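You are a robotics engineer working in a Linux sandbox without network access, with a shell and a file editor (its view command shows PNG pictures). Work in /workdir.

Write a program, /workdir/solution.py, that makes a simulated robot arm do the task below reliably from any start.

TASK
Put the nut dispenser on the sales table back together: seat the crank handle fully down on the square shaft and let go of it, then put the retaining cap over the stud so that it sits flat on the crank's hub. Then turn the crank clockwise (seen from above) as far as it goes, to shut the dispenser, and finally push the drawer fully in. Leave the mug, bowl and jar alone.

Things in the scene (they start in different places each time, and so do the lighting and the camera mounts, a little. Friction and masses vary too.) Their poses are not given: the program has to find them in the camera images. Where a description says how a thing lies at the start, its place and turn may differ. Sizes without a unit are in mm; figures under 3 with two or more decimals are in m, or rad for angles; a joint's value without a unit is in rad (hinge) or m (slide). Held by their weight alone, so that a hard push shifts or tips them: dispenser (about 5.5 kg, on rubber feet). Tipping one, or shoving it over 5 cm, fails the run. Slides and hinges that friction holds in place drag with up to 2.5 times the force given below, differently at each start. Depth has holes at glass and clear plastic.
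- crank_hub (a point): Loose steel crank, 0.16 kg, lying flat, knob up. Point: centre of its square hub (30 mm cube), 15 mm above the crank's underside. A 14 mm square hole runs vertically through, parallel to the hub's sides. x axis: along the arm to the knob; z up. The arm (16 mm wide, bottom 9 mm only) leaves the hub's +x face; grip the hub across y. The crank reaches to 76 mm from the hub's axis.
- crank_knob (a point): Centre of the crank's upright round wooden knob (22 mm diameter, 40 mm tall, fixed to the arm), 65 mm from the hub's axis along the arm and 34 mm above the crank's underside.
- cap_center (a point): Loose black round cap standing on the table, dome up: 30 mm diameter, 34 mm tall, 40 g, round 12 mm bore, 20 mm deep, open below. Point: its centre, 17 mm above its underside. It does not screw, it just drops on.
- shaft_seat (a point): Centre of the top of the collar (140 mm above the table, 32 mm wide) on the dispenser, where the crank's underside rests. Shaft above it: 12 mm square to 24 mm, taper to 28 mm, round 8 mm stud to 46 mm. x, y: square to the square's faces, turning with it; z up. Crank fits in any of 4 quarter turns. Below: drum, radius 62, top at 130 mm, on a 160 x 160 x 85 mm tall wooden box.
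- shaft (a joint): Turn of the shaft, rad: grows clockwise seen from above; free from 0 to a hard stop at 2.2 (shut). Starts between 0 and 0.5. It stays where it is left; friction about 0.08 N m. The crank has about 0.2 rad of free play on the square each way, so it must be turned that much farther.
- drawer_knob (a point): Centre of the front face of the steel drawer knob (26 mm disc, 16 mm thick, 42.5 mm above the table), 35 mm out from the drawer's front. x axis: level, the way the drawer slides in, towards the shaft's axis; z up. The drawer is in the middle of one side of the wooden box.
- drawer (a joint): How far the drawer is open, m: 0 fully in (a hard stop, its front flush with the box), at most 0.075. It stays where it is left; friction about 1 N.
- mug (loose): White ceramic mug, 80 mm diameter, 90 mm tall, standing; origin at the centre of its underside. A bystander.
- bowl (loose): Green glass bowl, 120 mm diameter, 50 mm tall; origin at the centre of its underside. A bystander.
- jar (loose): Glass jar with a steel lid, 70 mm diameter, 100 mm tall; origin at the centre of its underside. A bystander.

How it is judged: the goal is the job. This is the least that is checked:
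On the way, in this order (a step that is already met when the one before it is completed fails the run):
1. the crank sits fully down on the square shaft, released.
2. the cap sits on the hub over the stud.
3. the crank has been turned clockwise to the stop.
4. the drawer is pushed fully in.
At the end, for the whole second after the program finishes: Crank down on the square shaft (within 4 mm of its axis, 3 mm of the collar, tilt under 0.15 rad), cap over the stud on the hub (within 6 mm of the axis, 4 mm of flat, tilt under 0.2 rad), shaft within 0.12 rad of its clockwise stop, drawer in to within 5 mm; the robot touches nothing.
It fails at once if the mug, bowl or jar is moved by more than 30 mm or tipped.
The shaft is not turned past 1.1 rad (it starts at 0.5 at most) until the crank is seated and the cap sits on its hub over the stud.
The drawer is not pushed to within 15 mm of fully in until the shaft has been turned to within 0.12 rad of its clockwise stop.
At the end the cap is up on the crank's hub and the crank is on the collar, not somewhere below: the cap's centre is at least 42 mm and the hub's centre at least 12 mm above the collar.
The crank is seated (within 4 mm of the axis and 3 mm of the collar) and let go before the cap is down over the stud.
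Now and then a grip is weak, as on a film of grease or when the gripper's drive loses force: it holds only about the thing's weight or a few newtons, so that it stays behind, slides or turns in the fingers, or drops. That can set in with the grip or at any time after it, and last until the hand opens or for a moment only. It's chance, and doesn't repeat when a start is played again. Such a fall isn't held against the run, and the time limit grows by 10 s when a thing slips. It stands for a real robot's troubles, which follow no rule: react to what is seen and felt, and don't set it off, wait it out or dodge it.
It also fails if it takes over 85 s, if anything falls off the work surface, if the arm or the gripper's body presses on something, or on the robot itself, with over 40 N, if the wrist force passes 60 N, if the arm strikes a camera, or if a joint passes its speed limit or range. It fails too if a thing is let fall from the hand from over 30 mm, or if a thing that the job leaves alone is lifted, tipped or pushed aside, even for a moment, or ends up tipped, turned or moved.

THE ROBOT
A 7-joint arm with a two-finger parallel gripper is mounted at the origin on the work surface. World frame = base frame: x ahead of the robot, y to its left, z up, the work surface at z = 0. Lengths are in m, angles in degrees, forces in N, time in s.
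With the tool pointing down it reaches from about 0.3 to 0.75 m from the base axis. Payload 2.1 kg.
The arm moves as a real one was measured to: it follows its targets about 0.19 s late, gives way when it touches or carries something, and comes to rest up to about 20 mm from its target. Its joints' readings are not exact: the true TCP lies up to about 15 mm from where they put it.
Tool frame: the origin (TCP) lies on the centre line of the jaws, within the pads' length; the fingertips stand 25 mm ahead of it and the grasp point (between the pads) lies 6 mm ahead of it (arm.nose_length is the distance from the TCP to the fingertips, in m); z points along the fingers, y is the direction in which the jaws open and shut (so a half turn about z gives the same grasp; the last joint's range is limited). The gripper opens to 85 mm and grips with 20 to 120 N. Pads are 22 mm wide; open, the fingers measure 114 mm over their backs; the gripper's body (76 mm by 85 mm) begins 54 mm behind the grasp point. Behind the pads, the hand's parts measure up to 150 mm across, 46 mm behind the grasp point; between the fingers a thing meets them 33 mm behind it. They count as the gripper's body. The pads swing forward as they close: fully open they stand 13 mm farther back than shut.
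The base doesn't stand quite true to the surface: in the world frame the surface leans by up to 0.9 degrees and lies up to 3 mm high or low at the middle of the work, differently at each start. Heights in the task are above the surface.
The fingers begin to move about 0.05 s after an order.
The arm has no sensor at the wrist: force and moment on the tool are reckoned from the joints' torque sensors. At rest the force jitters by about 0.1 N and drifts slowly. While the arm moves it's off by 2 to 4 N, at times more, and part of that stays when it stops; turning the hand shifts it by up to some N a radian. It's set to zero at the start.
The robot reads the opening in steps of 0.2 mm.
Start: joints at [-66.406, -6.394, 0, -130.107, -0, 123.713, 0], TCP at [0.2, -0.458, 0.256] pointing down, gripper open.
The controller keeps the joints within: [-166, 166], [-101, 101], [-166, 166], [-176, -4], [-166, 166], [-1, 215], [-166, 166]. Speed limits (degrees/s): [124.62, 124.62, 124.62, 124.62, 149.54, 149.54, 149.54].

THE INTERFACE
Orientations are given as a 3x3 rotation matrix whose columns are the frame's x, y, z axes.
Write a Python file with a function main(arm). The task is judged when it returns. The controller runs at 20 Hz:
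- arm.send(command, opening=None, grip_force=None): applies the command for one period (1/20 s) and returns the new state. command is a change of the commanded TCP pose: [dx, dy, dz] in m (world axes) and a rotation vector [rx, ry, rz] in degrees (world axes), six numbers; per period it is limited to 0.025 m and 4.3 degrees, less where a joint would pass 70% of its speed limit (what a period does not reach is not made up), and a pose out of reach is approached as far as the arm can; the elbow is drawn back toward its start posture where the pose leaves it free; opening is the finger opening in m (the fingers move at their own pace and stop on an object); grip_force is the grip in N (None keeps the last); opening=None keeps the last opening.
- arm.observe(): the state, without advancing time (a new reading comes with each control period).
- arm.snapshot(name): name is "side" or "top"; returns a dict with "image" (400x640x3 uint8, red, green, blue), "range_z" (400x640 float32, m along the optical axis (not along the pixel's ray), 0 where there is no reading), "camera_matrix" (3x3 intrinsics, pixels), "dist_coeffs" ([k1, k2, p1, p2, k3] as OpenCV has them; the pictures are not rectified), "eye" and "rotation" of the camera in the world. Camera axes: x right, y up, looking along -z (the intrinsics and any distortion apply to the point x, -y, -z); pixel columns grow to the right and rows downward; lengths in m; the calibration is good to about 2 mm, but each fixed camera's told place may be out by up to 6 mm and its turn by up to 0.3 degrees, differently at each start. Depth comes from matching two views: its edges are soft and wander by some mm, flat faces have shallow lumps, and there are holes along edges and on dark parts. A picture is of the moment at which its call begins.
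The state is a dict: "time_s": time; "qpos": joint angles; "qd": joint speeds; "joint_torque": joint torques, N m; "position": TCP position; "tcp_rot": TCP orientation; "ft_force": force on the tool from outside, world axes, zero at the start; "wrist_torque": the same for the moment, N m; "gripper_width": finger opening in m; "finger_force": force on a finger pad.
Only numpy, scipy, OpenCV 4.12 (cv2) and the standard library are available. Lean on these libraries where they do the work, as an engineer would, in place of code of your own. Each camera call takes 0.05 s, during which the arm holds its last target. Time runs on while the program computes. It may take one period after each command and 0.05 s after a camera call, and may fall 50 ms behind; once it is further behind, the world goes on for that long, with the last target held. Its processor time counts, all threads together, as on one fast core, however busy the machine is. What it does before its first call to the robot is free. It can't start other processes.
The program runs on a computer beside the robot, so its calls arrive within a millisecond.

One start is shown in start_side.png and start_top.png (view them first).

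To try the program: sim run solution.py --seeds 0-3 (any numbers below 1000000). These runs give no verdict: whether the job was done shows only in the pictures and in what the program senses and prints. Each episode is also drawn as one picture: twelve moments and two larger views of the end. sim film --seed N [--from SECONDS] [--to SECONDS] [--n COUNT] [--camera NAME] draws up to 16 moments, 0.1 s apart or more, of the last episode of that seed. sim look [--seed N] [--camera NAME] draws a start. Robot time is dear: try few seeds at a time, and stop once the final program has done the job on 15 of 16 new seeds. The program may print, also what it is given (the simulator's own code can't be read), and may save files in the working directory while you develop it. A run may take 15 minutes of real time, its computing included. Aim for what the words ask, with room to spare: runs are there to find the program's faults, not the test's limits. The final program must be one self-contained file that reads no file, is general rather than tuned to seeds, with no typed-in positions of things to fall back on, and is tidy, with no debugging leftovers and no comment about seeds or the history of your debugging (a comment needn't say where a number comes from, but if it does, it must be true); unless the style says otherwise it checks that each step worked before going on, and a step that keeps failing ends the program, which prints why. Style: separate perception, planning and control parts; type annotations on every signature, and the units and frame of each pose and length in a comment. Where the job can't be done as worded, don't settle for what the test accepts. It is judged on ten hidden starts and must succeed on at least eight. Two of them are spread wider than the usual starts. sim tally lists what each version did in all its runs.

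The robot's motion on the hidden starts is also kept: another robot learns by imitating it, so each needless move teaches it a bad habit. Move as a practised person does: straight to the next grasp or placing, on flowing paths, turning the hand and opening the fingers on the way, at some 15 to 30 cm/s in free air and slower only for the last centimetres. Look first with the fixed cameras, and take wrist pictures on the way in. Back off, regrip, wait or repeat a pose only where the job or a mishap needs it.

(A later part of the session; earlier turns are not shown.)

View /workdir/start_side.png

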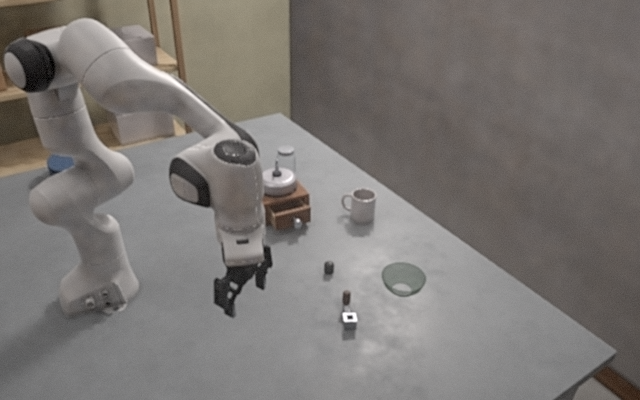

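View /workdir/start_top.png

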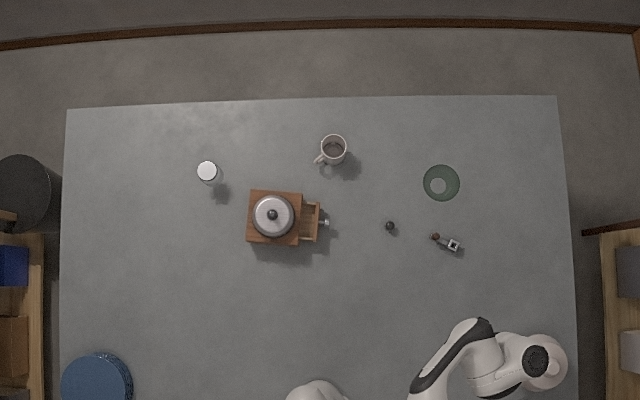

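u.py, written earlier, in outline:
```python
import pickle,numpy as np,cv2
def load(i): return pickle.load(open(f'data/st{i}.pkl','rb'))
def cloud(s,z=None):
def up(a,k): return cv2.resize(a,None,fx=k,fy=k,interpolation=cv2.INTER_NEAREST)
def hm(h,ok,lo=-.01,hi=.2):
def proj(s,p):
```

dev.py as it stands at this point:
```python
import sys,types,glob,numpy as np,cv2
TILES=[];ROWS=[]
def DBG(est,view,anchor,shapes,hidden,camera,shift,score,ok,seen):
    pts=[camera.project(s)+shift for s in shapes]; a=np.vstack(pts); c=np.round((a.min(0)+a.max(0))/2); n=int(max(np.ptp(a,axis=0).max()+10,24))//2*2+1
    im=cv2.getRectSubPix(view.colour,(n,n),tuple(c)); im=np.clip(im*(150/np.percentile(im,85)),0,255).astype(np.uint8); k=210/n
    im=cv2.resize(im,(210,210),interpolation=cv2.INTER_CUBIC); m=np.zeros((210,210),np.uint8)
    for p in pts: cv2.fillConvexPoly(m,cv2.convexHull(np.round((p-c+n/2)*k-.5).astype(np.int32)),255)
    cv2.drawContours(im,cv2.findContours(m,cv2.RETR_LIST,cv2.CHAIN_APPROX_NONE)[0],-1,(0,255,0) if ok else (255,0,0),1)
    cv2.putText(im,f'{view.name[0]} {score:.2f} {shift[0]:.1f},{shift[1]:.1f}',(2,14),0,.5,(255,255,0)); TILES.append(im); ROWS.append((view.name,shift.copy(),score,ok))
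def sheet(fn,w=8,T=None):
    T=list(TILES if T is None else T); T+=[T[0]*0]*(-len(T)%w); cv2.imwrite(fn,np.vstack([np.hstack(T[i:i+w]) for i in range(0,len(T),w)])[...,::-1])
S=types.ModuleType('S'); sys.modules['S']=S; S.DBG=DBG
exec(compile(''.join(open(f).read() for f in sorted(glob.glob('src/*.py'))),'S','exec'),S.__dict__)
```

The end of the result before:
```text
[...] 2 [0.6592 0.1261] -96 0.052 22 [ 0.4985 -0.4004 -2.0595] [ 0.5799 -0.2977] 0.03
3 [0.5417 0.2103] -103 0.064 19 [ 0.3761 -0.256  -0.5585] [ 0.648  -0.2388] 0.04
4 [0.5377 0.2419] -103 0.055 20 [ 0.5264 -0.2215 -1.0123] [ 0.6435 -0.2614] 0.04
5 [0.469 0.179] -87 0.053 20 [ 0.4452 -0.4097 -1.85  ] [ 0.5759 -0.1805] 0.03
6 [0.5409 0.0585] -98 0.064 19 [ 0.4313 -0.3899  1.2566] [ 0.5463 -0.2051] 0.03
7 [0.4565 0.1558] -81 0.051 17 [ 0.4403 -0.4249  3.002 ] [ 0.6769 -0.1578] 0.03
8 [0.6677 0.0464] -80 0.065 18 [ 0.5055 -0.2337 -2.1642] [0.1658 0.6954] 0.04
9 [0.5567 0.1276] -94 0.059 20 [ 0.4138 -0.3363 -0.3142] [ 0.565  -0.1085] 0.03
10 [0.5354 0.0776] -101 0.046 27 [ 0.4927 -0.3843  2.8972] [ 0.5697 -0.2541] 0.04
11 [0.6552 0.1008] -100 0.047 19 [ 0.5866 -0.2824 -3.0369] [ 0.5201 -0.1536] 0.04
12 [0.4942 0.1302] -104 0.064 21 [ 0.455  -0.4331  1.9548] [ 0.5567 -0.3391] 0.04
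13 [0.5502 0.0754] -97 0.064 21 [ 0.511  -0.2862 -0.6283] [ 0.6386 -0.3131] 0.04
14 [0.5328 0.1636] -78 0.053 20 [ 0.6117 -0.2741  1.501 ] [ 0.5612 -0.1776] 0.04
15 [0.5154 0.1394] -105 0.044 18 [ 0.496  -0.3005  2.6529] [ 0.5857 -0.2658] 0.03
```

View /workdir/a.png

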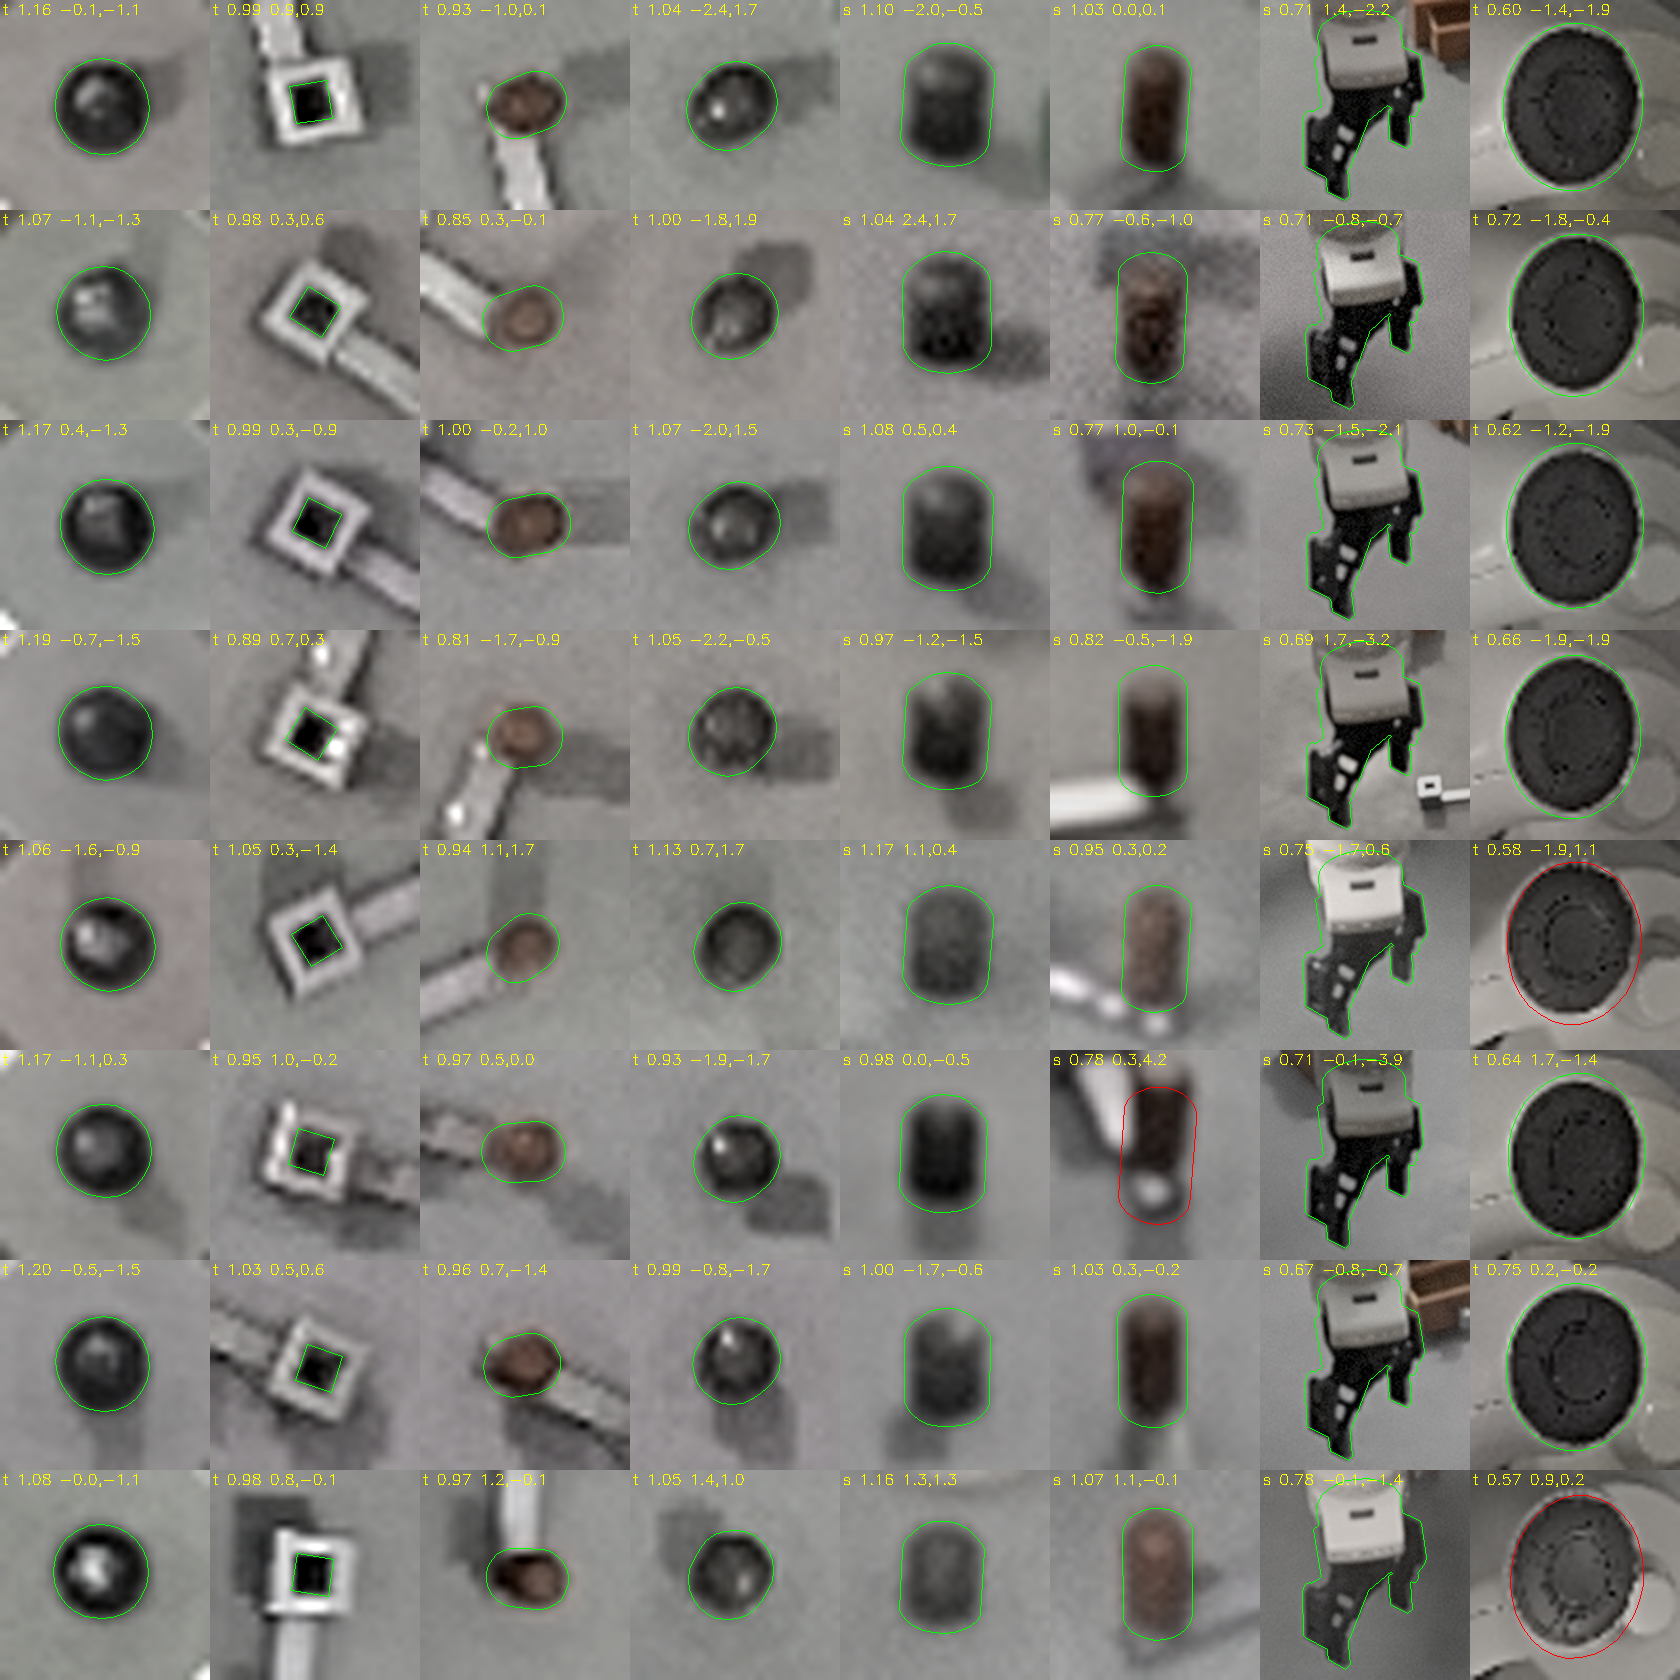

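```bash
cd /workdir; cat > t3.py <<'E'
from u import *; from dev import *; from scipy.optimize import minimize
log,sn=pickle.load(open('data/ex1.pkl','rb'))
V=[(d['state'],d['top'][0],d['side'][0]) for d in map(load,range(0,16,2))]+sn[1:]
e=S.Estimate(); T=[S.View.of('top',t,s) for s,t,_ in V]; B=[v.brightness() for v in T]
def disc(p):
    a=np.linspace(0,2*np.pi,32,endpoint=False); r,lean,r2,dome=p
    ring=np.c_[.088+r*np.cos(a),.0725-lean*r*np.cos(a),r2*np.sin(a)]
    return np.vstack([ring,np.c_[.088+.6*r*np.cos(a),.0725+dome-lean*.6*r*np.cos(a),.6*r2*np.sin(a)]])
def f(p): return -np.mean([S.match_outline(b,[v.told.project(e.links(v.q)[5].apply(disc(p*[.001,.1,.001,.001])))],8)[1] for v,b in zip(T,B)])
r=minimize(f,[35,2.7,35,1],method='Nelder-Mead',options=dict(maxfev=200,initial_simplex=np.array([35,2.7,35,1])+np.vstack([np.zeros(4),-np.eye(4)]))); print(r.x,r.fun)
for s,t,sd in sn:
    e.see_hand(S.View.of('side',sd,s))
sheet('a.png',5,[cv2.resize(t,None,fx=1.6,fy=1.6) for t in TILES])
# depth on the disc
for v in T:
    c=e.links(v.q)[5].apply(S.WRIST_DISC.mean(0)); u=v.told.project(c).round().astype(int); z=v.depth[u[1]-5:u[1]+6,u[0]-5:u[0]+6]; print(round((np.median(z[z>0])-v.told.pose.local(c)[2])*1e3,1),end=' ')
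E
python3 t3.py
```

View /workdir/a.png

```text
[33.6881  2.4945 33.0633  5.1279] -1.1448618230365573
-2.2 -7.3 0.9 0.6 -6.9 -8.7 -4.6 -4.9 -5.7 -5.6 -3.4 -6.7 -6.3 -6.0 -6.7 -5.1 -5.6 -4.5 -3.6 -6.1 -4.3
```

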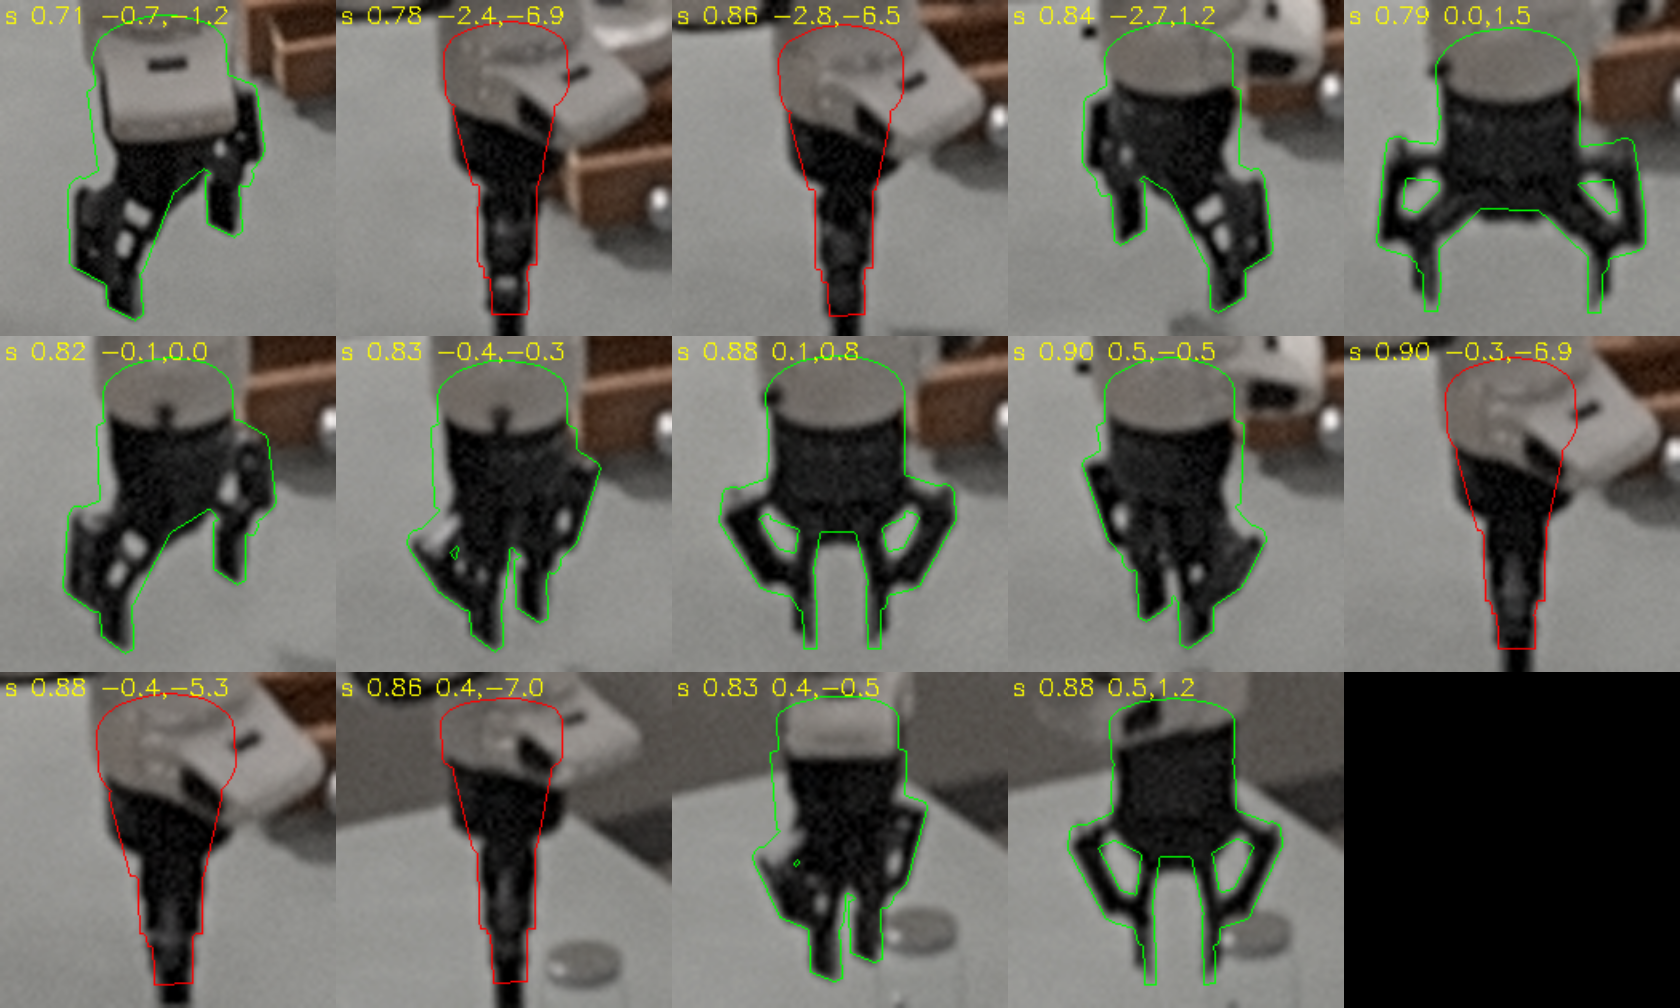

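```bash
cd /workdir; cat > t4.py <<'E'
from u import *; from dev import *; from scipy.optimize import least_squares
from S import vec,lathe,cuboid
log,sn=pickle.load(open('data/ex1.pkl','rb'))
P0=dict(padt=7,ir=5,ix=17.5,orr=4,ox=8,cr=5,cx=12,fr=5,fx=12,gr=4,gx=7.5,gy=6,gz=30,ey=31.5,ez=-4.1,oy=18,oz=-6.5,R=37.5,z1=-122,bx=20,by=36,z2=-80,tx=17,ty=18,z3=-68,mx=24,my=34,z4=-118)
def shapes(width,v):
    p=types.SimpleNamespace(**dict(zip(P0,v*.001)))
    swing = np.arccos((width / 2 - 0.0057) / 0.0575) - np.arctan2(0.044, 0.037)
    turn = np.array([[np.cos(swing), np.sin(swing)], [-np.sin(swing), np.cos(swing)]])
    ir,orr = vec(0.0132, -0.0767), vec(0.0306, -0.0827)
    ie = ir + vec(0.037, 0.044) @ turn; el = orr + vec(p.ey,p.ez) @ turn; oe = ie + (p.oy,p.oz); tip = ie[1] + 0.0445
    def bar(a,b,r,hx):
        ring = lathe([(r, 0.0)])[::3, :2]; return np.array([(x, *yz) for x in (-hx, hx) for yz in np.vstack([a + ring, b + ring])])
    f=[cuboid((-.011,.011),(width/2,width/2+p.padt),(tip-.0375,tip)),bar(ir,ie,p.ir,p.ix),bar(orr,el,p.orr,p.ox),bar(el,oe,p.cr,p.cx),bar(oe,ie,p.fr,p.fx),bar(ie,vec(width/2+p.gy,tip-p.gz),p.gr,p.gx)]
    b=[lathe([(p.R,-.148),(p.R,p.z1)]),np.vstack([cuboid((-p.mx,p.mx),(-p.my,p.my),(p.z4,p.z4)),cuboid((-p.bx,p.bx),(-p.by,p.by),(p.z2,p.z2)),cuboid((-p.tx,p.tx),(-p.ty,p.ty),(p.z3,p.z3))])]
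    return b+f+[x*(1,-1,1) for x in f]
e=S.Estimate(); V=[S.View.of('side',sd,s) for s,t,sd in sn]; grp=[0,1]+[2]*9+[3]*3; D=[]
def hid(tool):
    tab=cuboid((0,.10),(-.036,.036),(-.2,-.142))@S.rotation(vec(0,0,np.pi/4)).T
    return [tool.apply(lathe([(.047,-.2),(.047,-.146)])),tool.apply(tab)]
for v in V:
    tool=e.tool(v.q); c=v.told.project(tool.apply(vec(0,0,-.06))).round().astype(int)-(40,40); sz=np.array([80,90]); b=v.brightness()[c[1]:c[1]+90,c[0]:c[0]+80]
    bg=np.percentile(b[60:],70); dk=np.clip((bg*.9-b)/(bg*.9-bg*.25),0,1); w=(v.redness()[c[1]:c[1]+90,c[0]:c[0]+80]<.06)*1.
    D.append((v,tool,c,sz,dk,w))
def res(x,show=False):
    o=[]
    for g,(v,tool,c,sz,dk,w) in zip(grp,D):
        sh=x[len(P0)+2*g:][:2]/3; m=cv2.GaussianBlur(S.silhouette([v.told.project(tool.apply(s))+sh for s in shapes(v.width,x[:len(P0)])],c,sz),(0,0),.5)
        h=1-cv2.dilate(S.silhouette([v.told.project(s)+sh for s in hid(tool)],c,sz),np.ones((3,3))) if show or 1 else 1
        k=(g,id(v)); H.setdefault(k,h); o.append((m-dk)*w*H[k])
    if show: cv2.imwrite('b.png',up(np.vstack([np.hstack(o[:7]),np.hstack(o[7:])])*127+127,3))
    return np.r_[np.ravel(o),(x[:len(P0)]-list(P0.values()))*.15]
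H={}; x=np.r_[list(P0.values()),np.array([-.7,-1.2,-3.5,-.5,-3.5,-.3,-3.3,0.5])*3]
for it in range(8):
    r=res(x); J=np.array([(res(x+d*.7)-res(x-d*.7))/1.4 for d in np.eye(len(x))]).T; w=1/np.sqrt(1+(r/.4)**2); x=x-np.linalg.lstsq(J*w[:,None],r*w,rcond=None)[0]; print((r**2).sum())
res(x,True); print(dict(zip(P0,np.round(x,1).tolist())),x[len(P0):]/3)
E
python3 t4.py
```

View /workdir/b.png

```text
4686.727313628028
4357.637309618192
4115.461664415476
3908.1094324161004
3781.105688575657
3683.0410996657793
3619.139571950767
3582.286120861372
{'padt': 5.2, 'ir': 4.3, 'ix': 13.5, 'orr': 3.5, 'ox': 3.9, 'cr': 4.9, 'cx': 10.4, 'fr': 4.1, 'fx': 5.9, 'gr': 5.9, 'gx': 4.9, 'gy': 6.0, 'gz': 18.2, 'ey': 32.0, 'ez': 1.2, 'oy': 17.9, 'oz': -4.4, 'R': 34.0, 'z1': -110.5, 'bx': 1.9, 'by': 40.1, 'z2': -75.4, 'tx': 12.3, 'ty': 18.0, 'z3': -52.2, 'mx': 27.1, 'my': 28.0, 'z4': -122.0} [-0.5463 -0.9007 -2.8553  0.3419 -2.895   0.6166 -2.7276  1.5176]
[ WARN:0@9.865] global loadsave.cpp:1063 imwrite_ Unsupported depth image for selected encoder is fallbacked to CV_8U.
```

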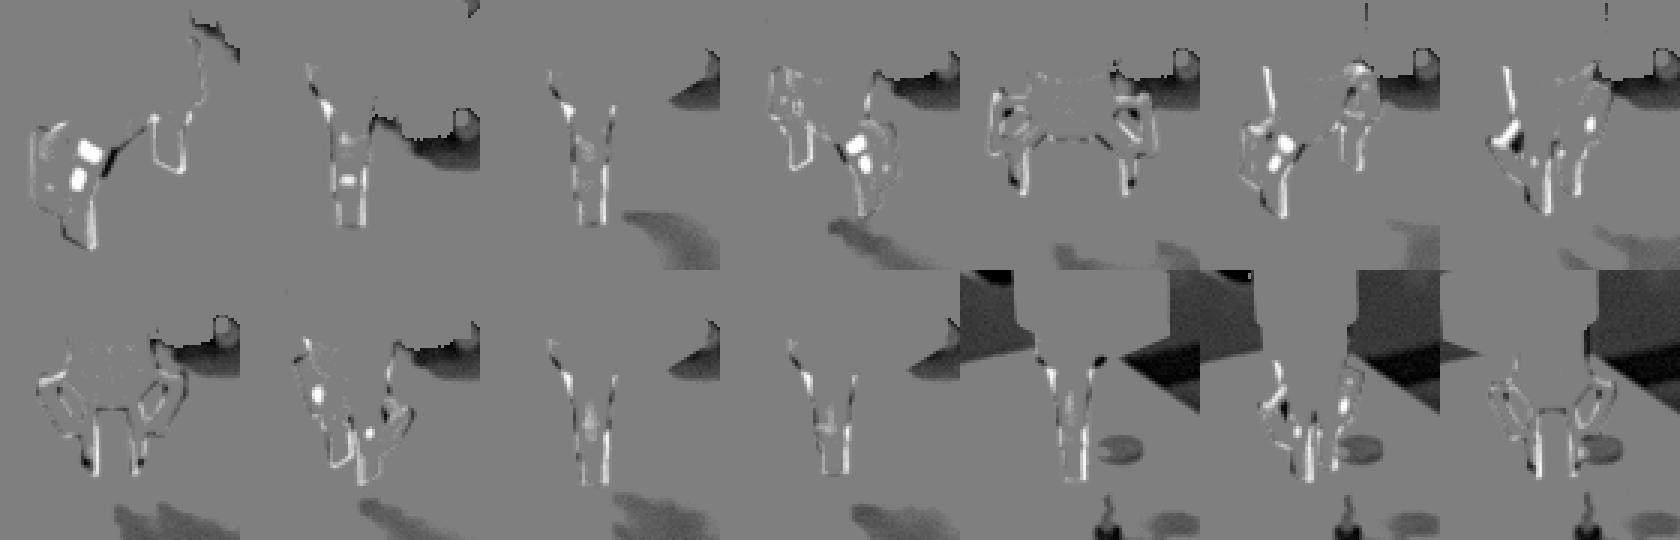

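```bash
cd /workdir; python3 - <<'E'
s=open('t4.py').read()
s=s.replace(s[s.index('P0=dict'):s.index('\ndef shapes')],"P0=dict(padt=6,padx=10.5,padi=1,ir=4.3,ix=15,orr=3.5,ox=5,cr=4.9,cx=11,fr=4.1,fx=7,gr=5.9,gx=6,gy=6,gz=20,ey=32,ez=0,oy=18,oz=-4.4,R=37,z1=-118,bx=17,by=38,z2=-75,tx=14,ty=18,z3=-58)")
s=s.replace("cuboid((-p.mx,p.mx),(-p.my,p.my),(p.z4,p.z4)),cuboid((-p.bx,p.bx),(-p.by,p.by),(p.z2,p.z2))","cuboid((-p.bx,p.bx),(-p.by,p.by),(-.12,p.z2))")
s=s.replace("cuboid((-.011,.011),(width/2,width/2+p.padt)","cuboid((-p.padx,p.padx),(width/2+p.padi,width/2+p.padt)")
s=s.replace("sh=x[len(P0)+2*g:][:2]/3;","sh=x[len(P0)+2*g:][:2]/3; tool=S.Pose(tool.p,S.rotation(v.told.pose.R[:,2]*x[-4+g]*.01)@tool.R);")
s=s.replace("0.5])*3]","0.5])*3,np.zeros(4)]").replace("range(8)","range(14)").replace("(bg*.9-b)/(bg*.9-bg*.25)","(bg*.97-b)/(bg*.97-bg*.2)").replace("(0,0),.5)","(0,0),.6)")
open('t4.py','w').write(s)
E
python3 t4.py 2>&1 | tail -3
```

View /workdir/b.png

```text
3283.7389923469664
3284.094721561337
{'padt': 3.5, 'padx': 9.0, 'padi': 1.9, 'ir': 4.2, 'ix': 12.9, 'orr': 6.1, 'ox': 1.5, 'cr': 4.8, 'cx': 10.8, 'fr': 4.5, 'fx': 5.3, 'gr': 4.9, 'gx': 4.9, 'gy': 7.3, 'gz': 11.0, 'ey': 31.7, 'ez': 0.6, 'oy': 17.9, 'oz': -6.0, 'R': 35.9, 'z1': -105.0, 'bx': 16.3, 'by': 30.0, 'z2': -71.6, 'tx': 8.0, 'ty': 18.1, 'z3': -48.8} [-0.4563 -0.1091 -2.8917  1.1659 -3.2295  1.0462 -3.2544  1.8614 -0.0875  1.0557  0.8859  1.3505]
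```

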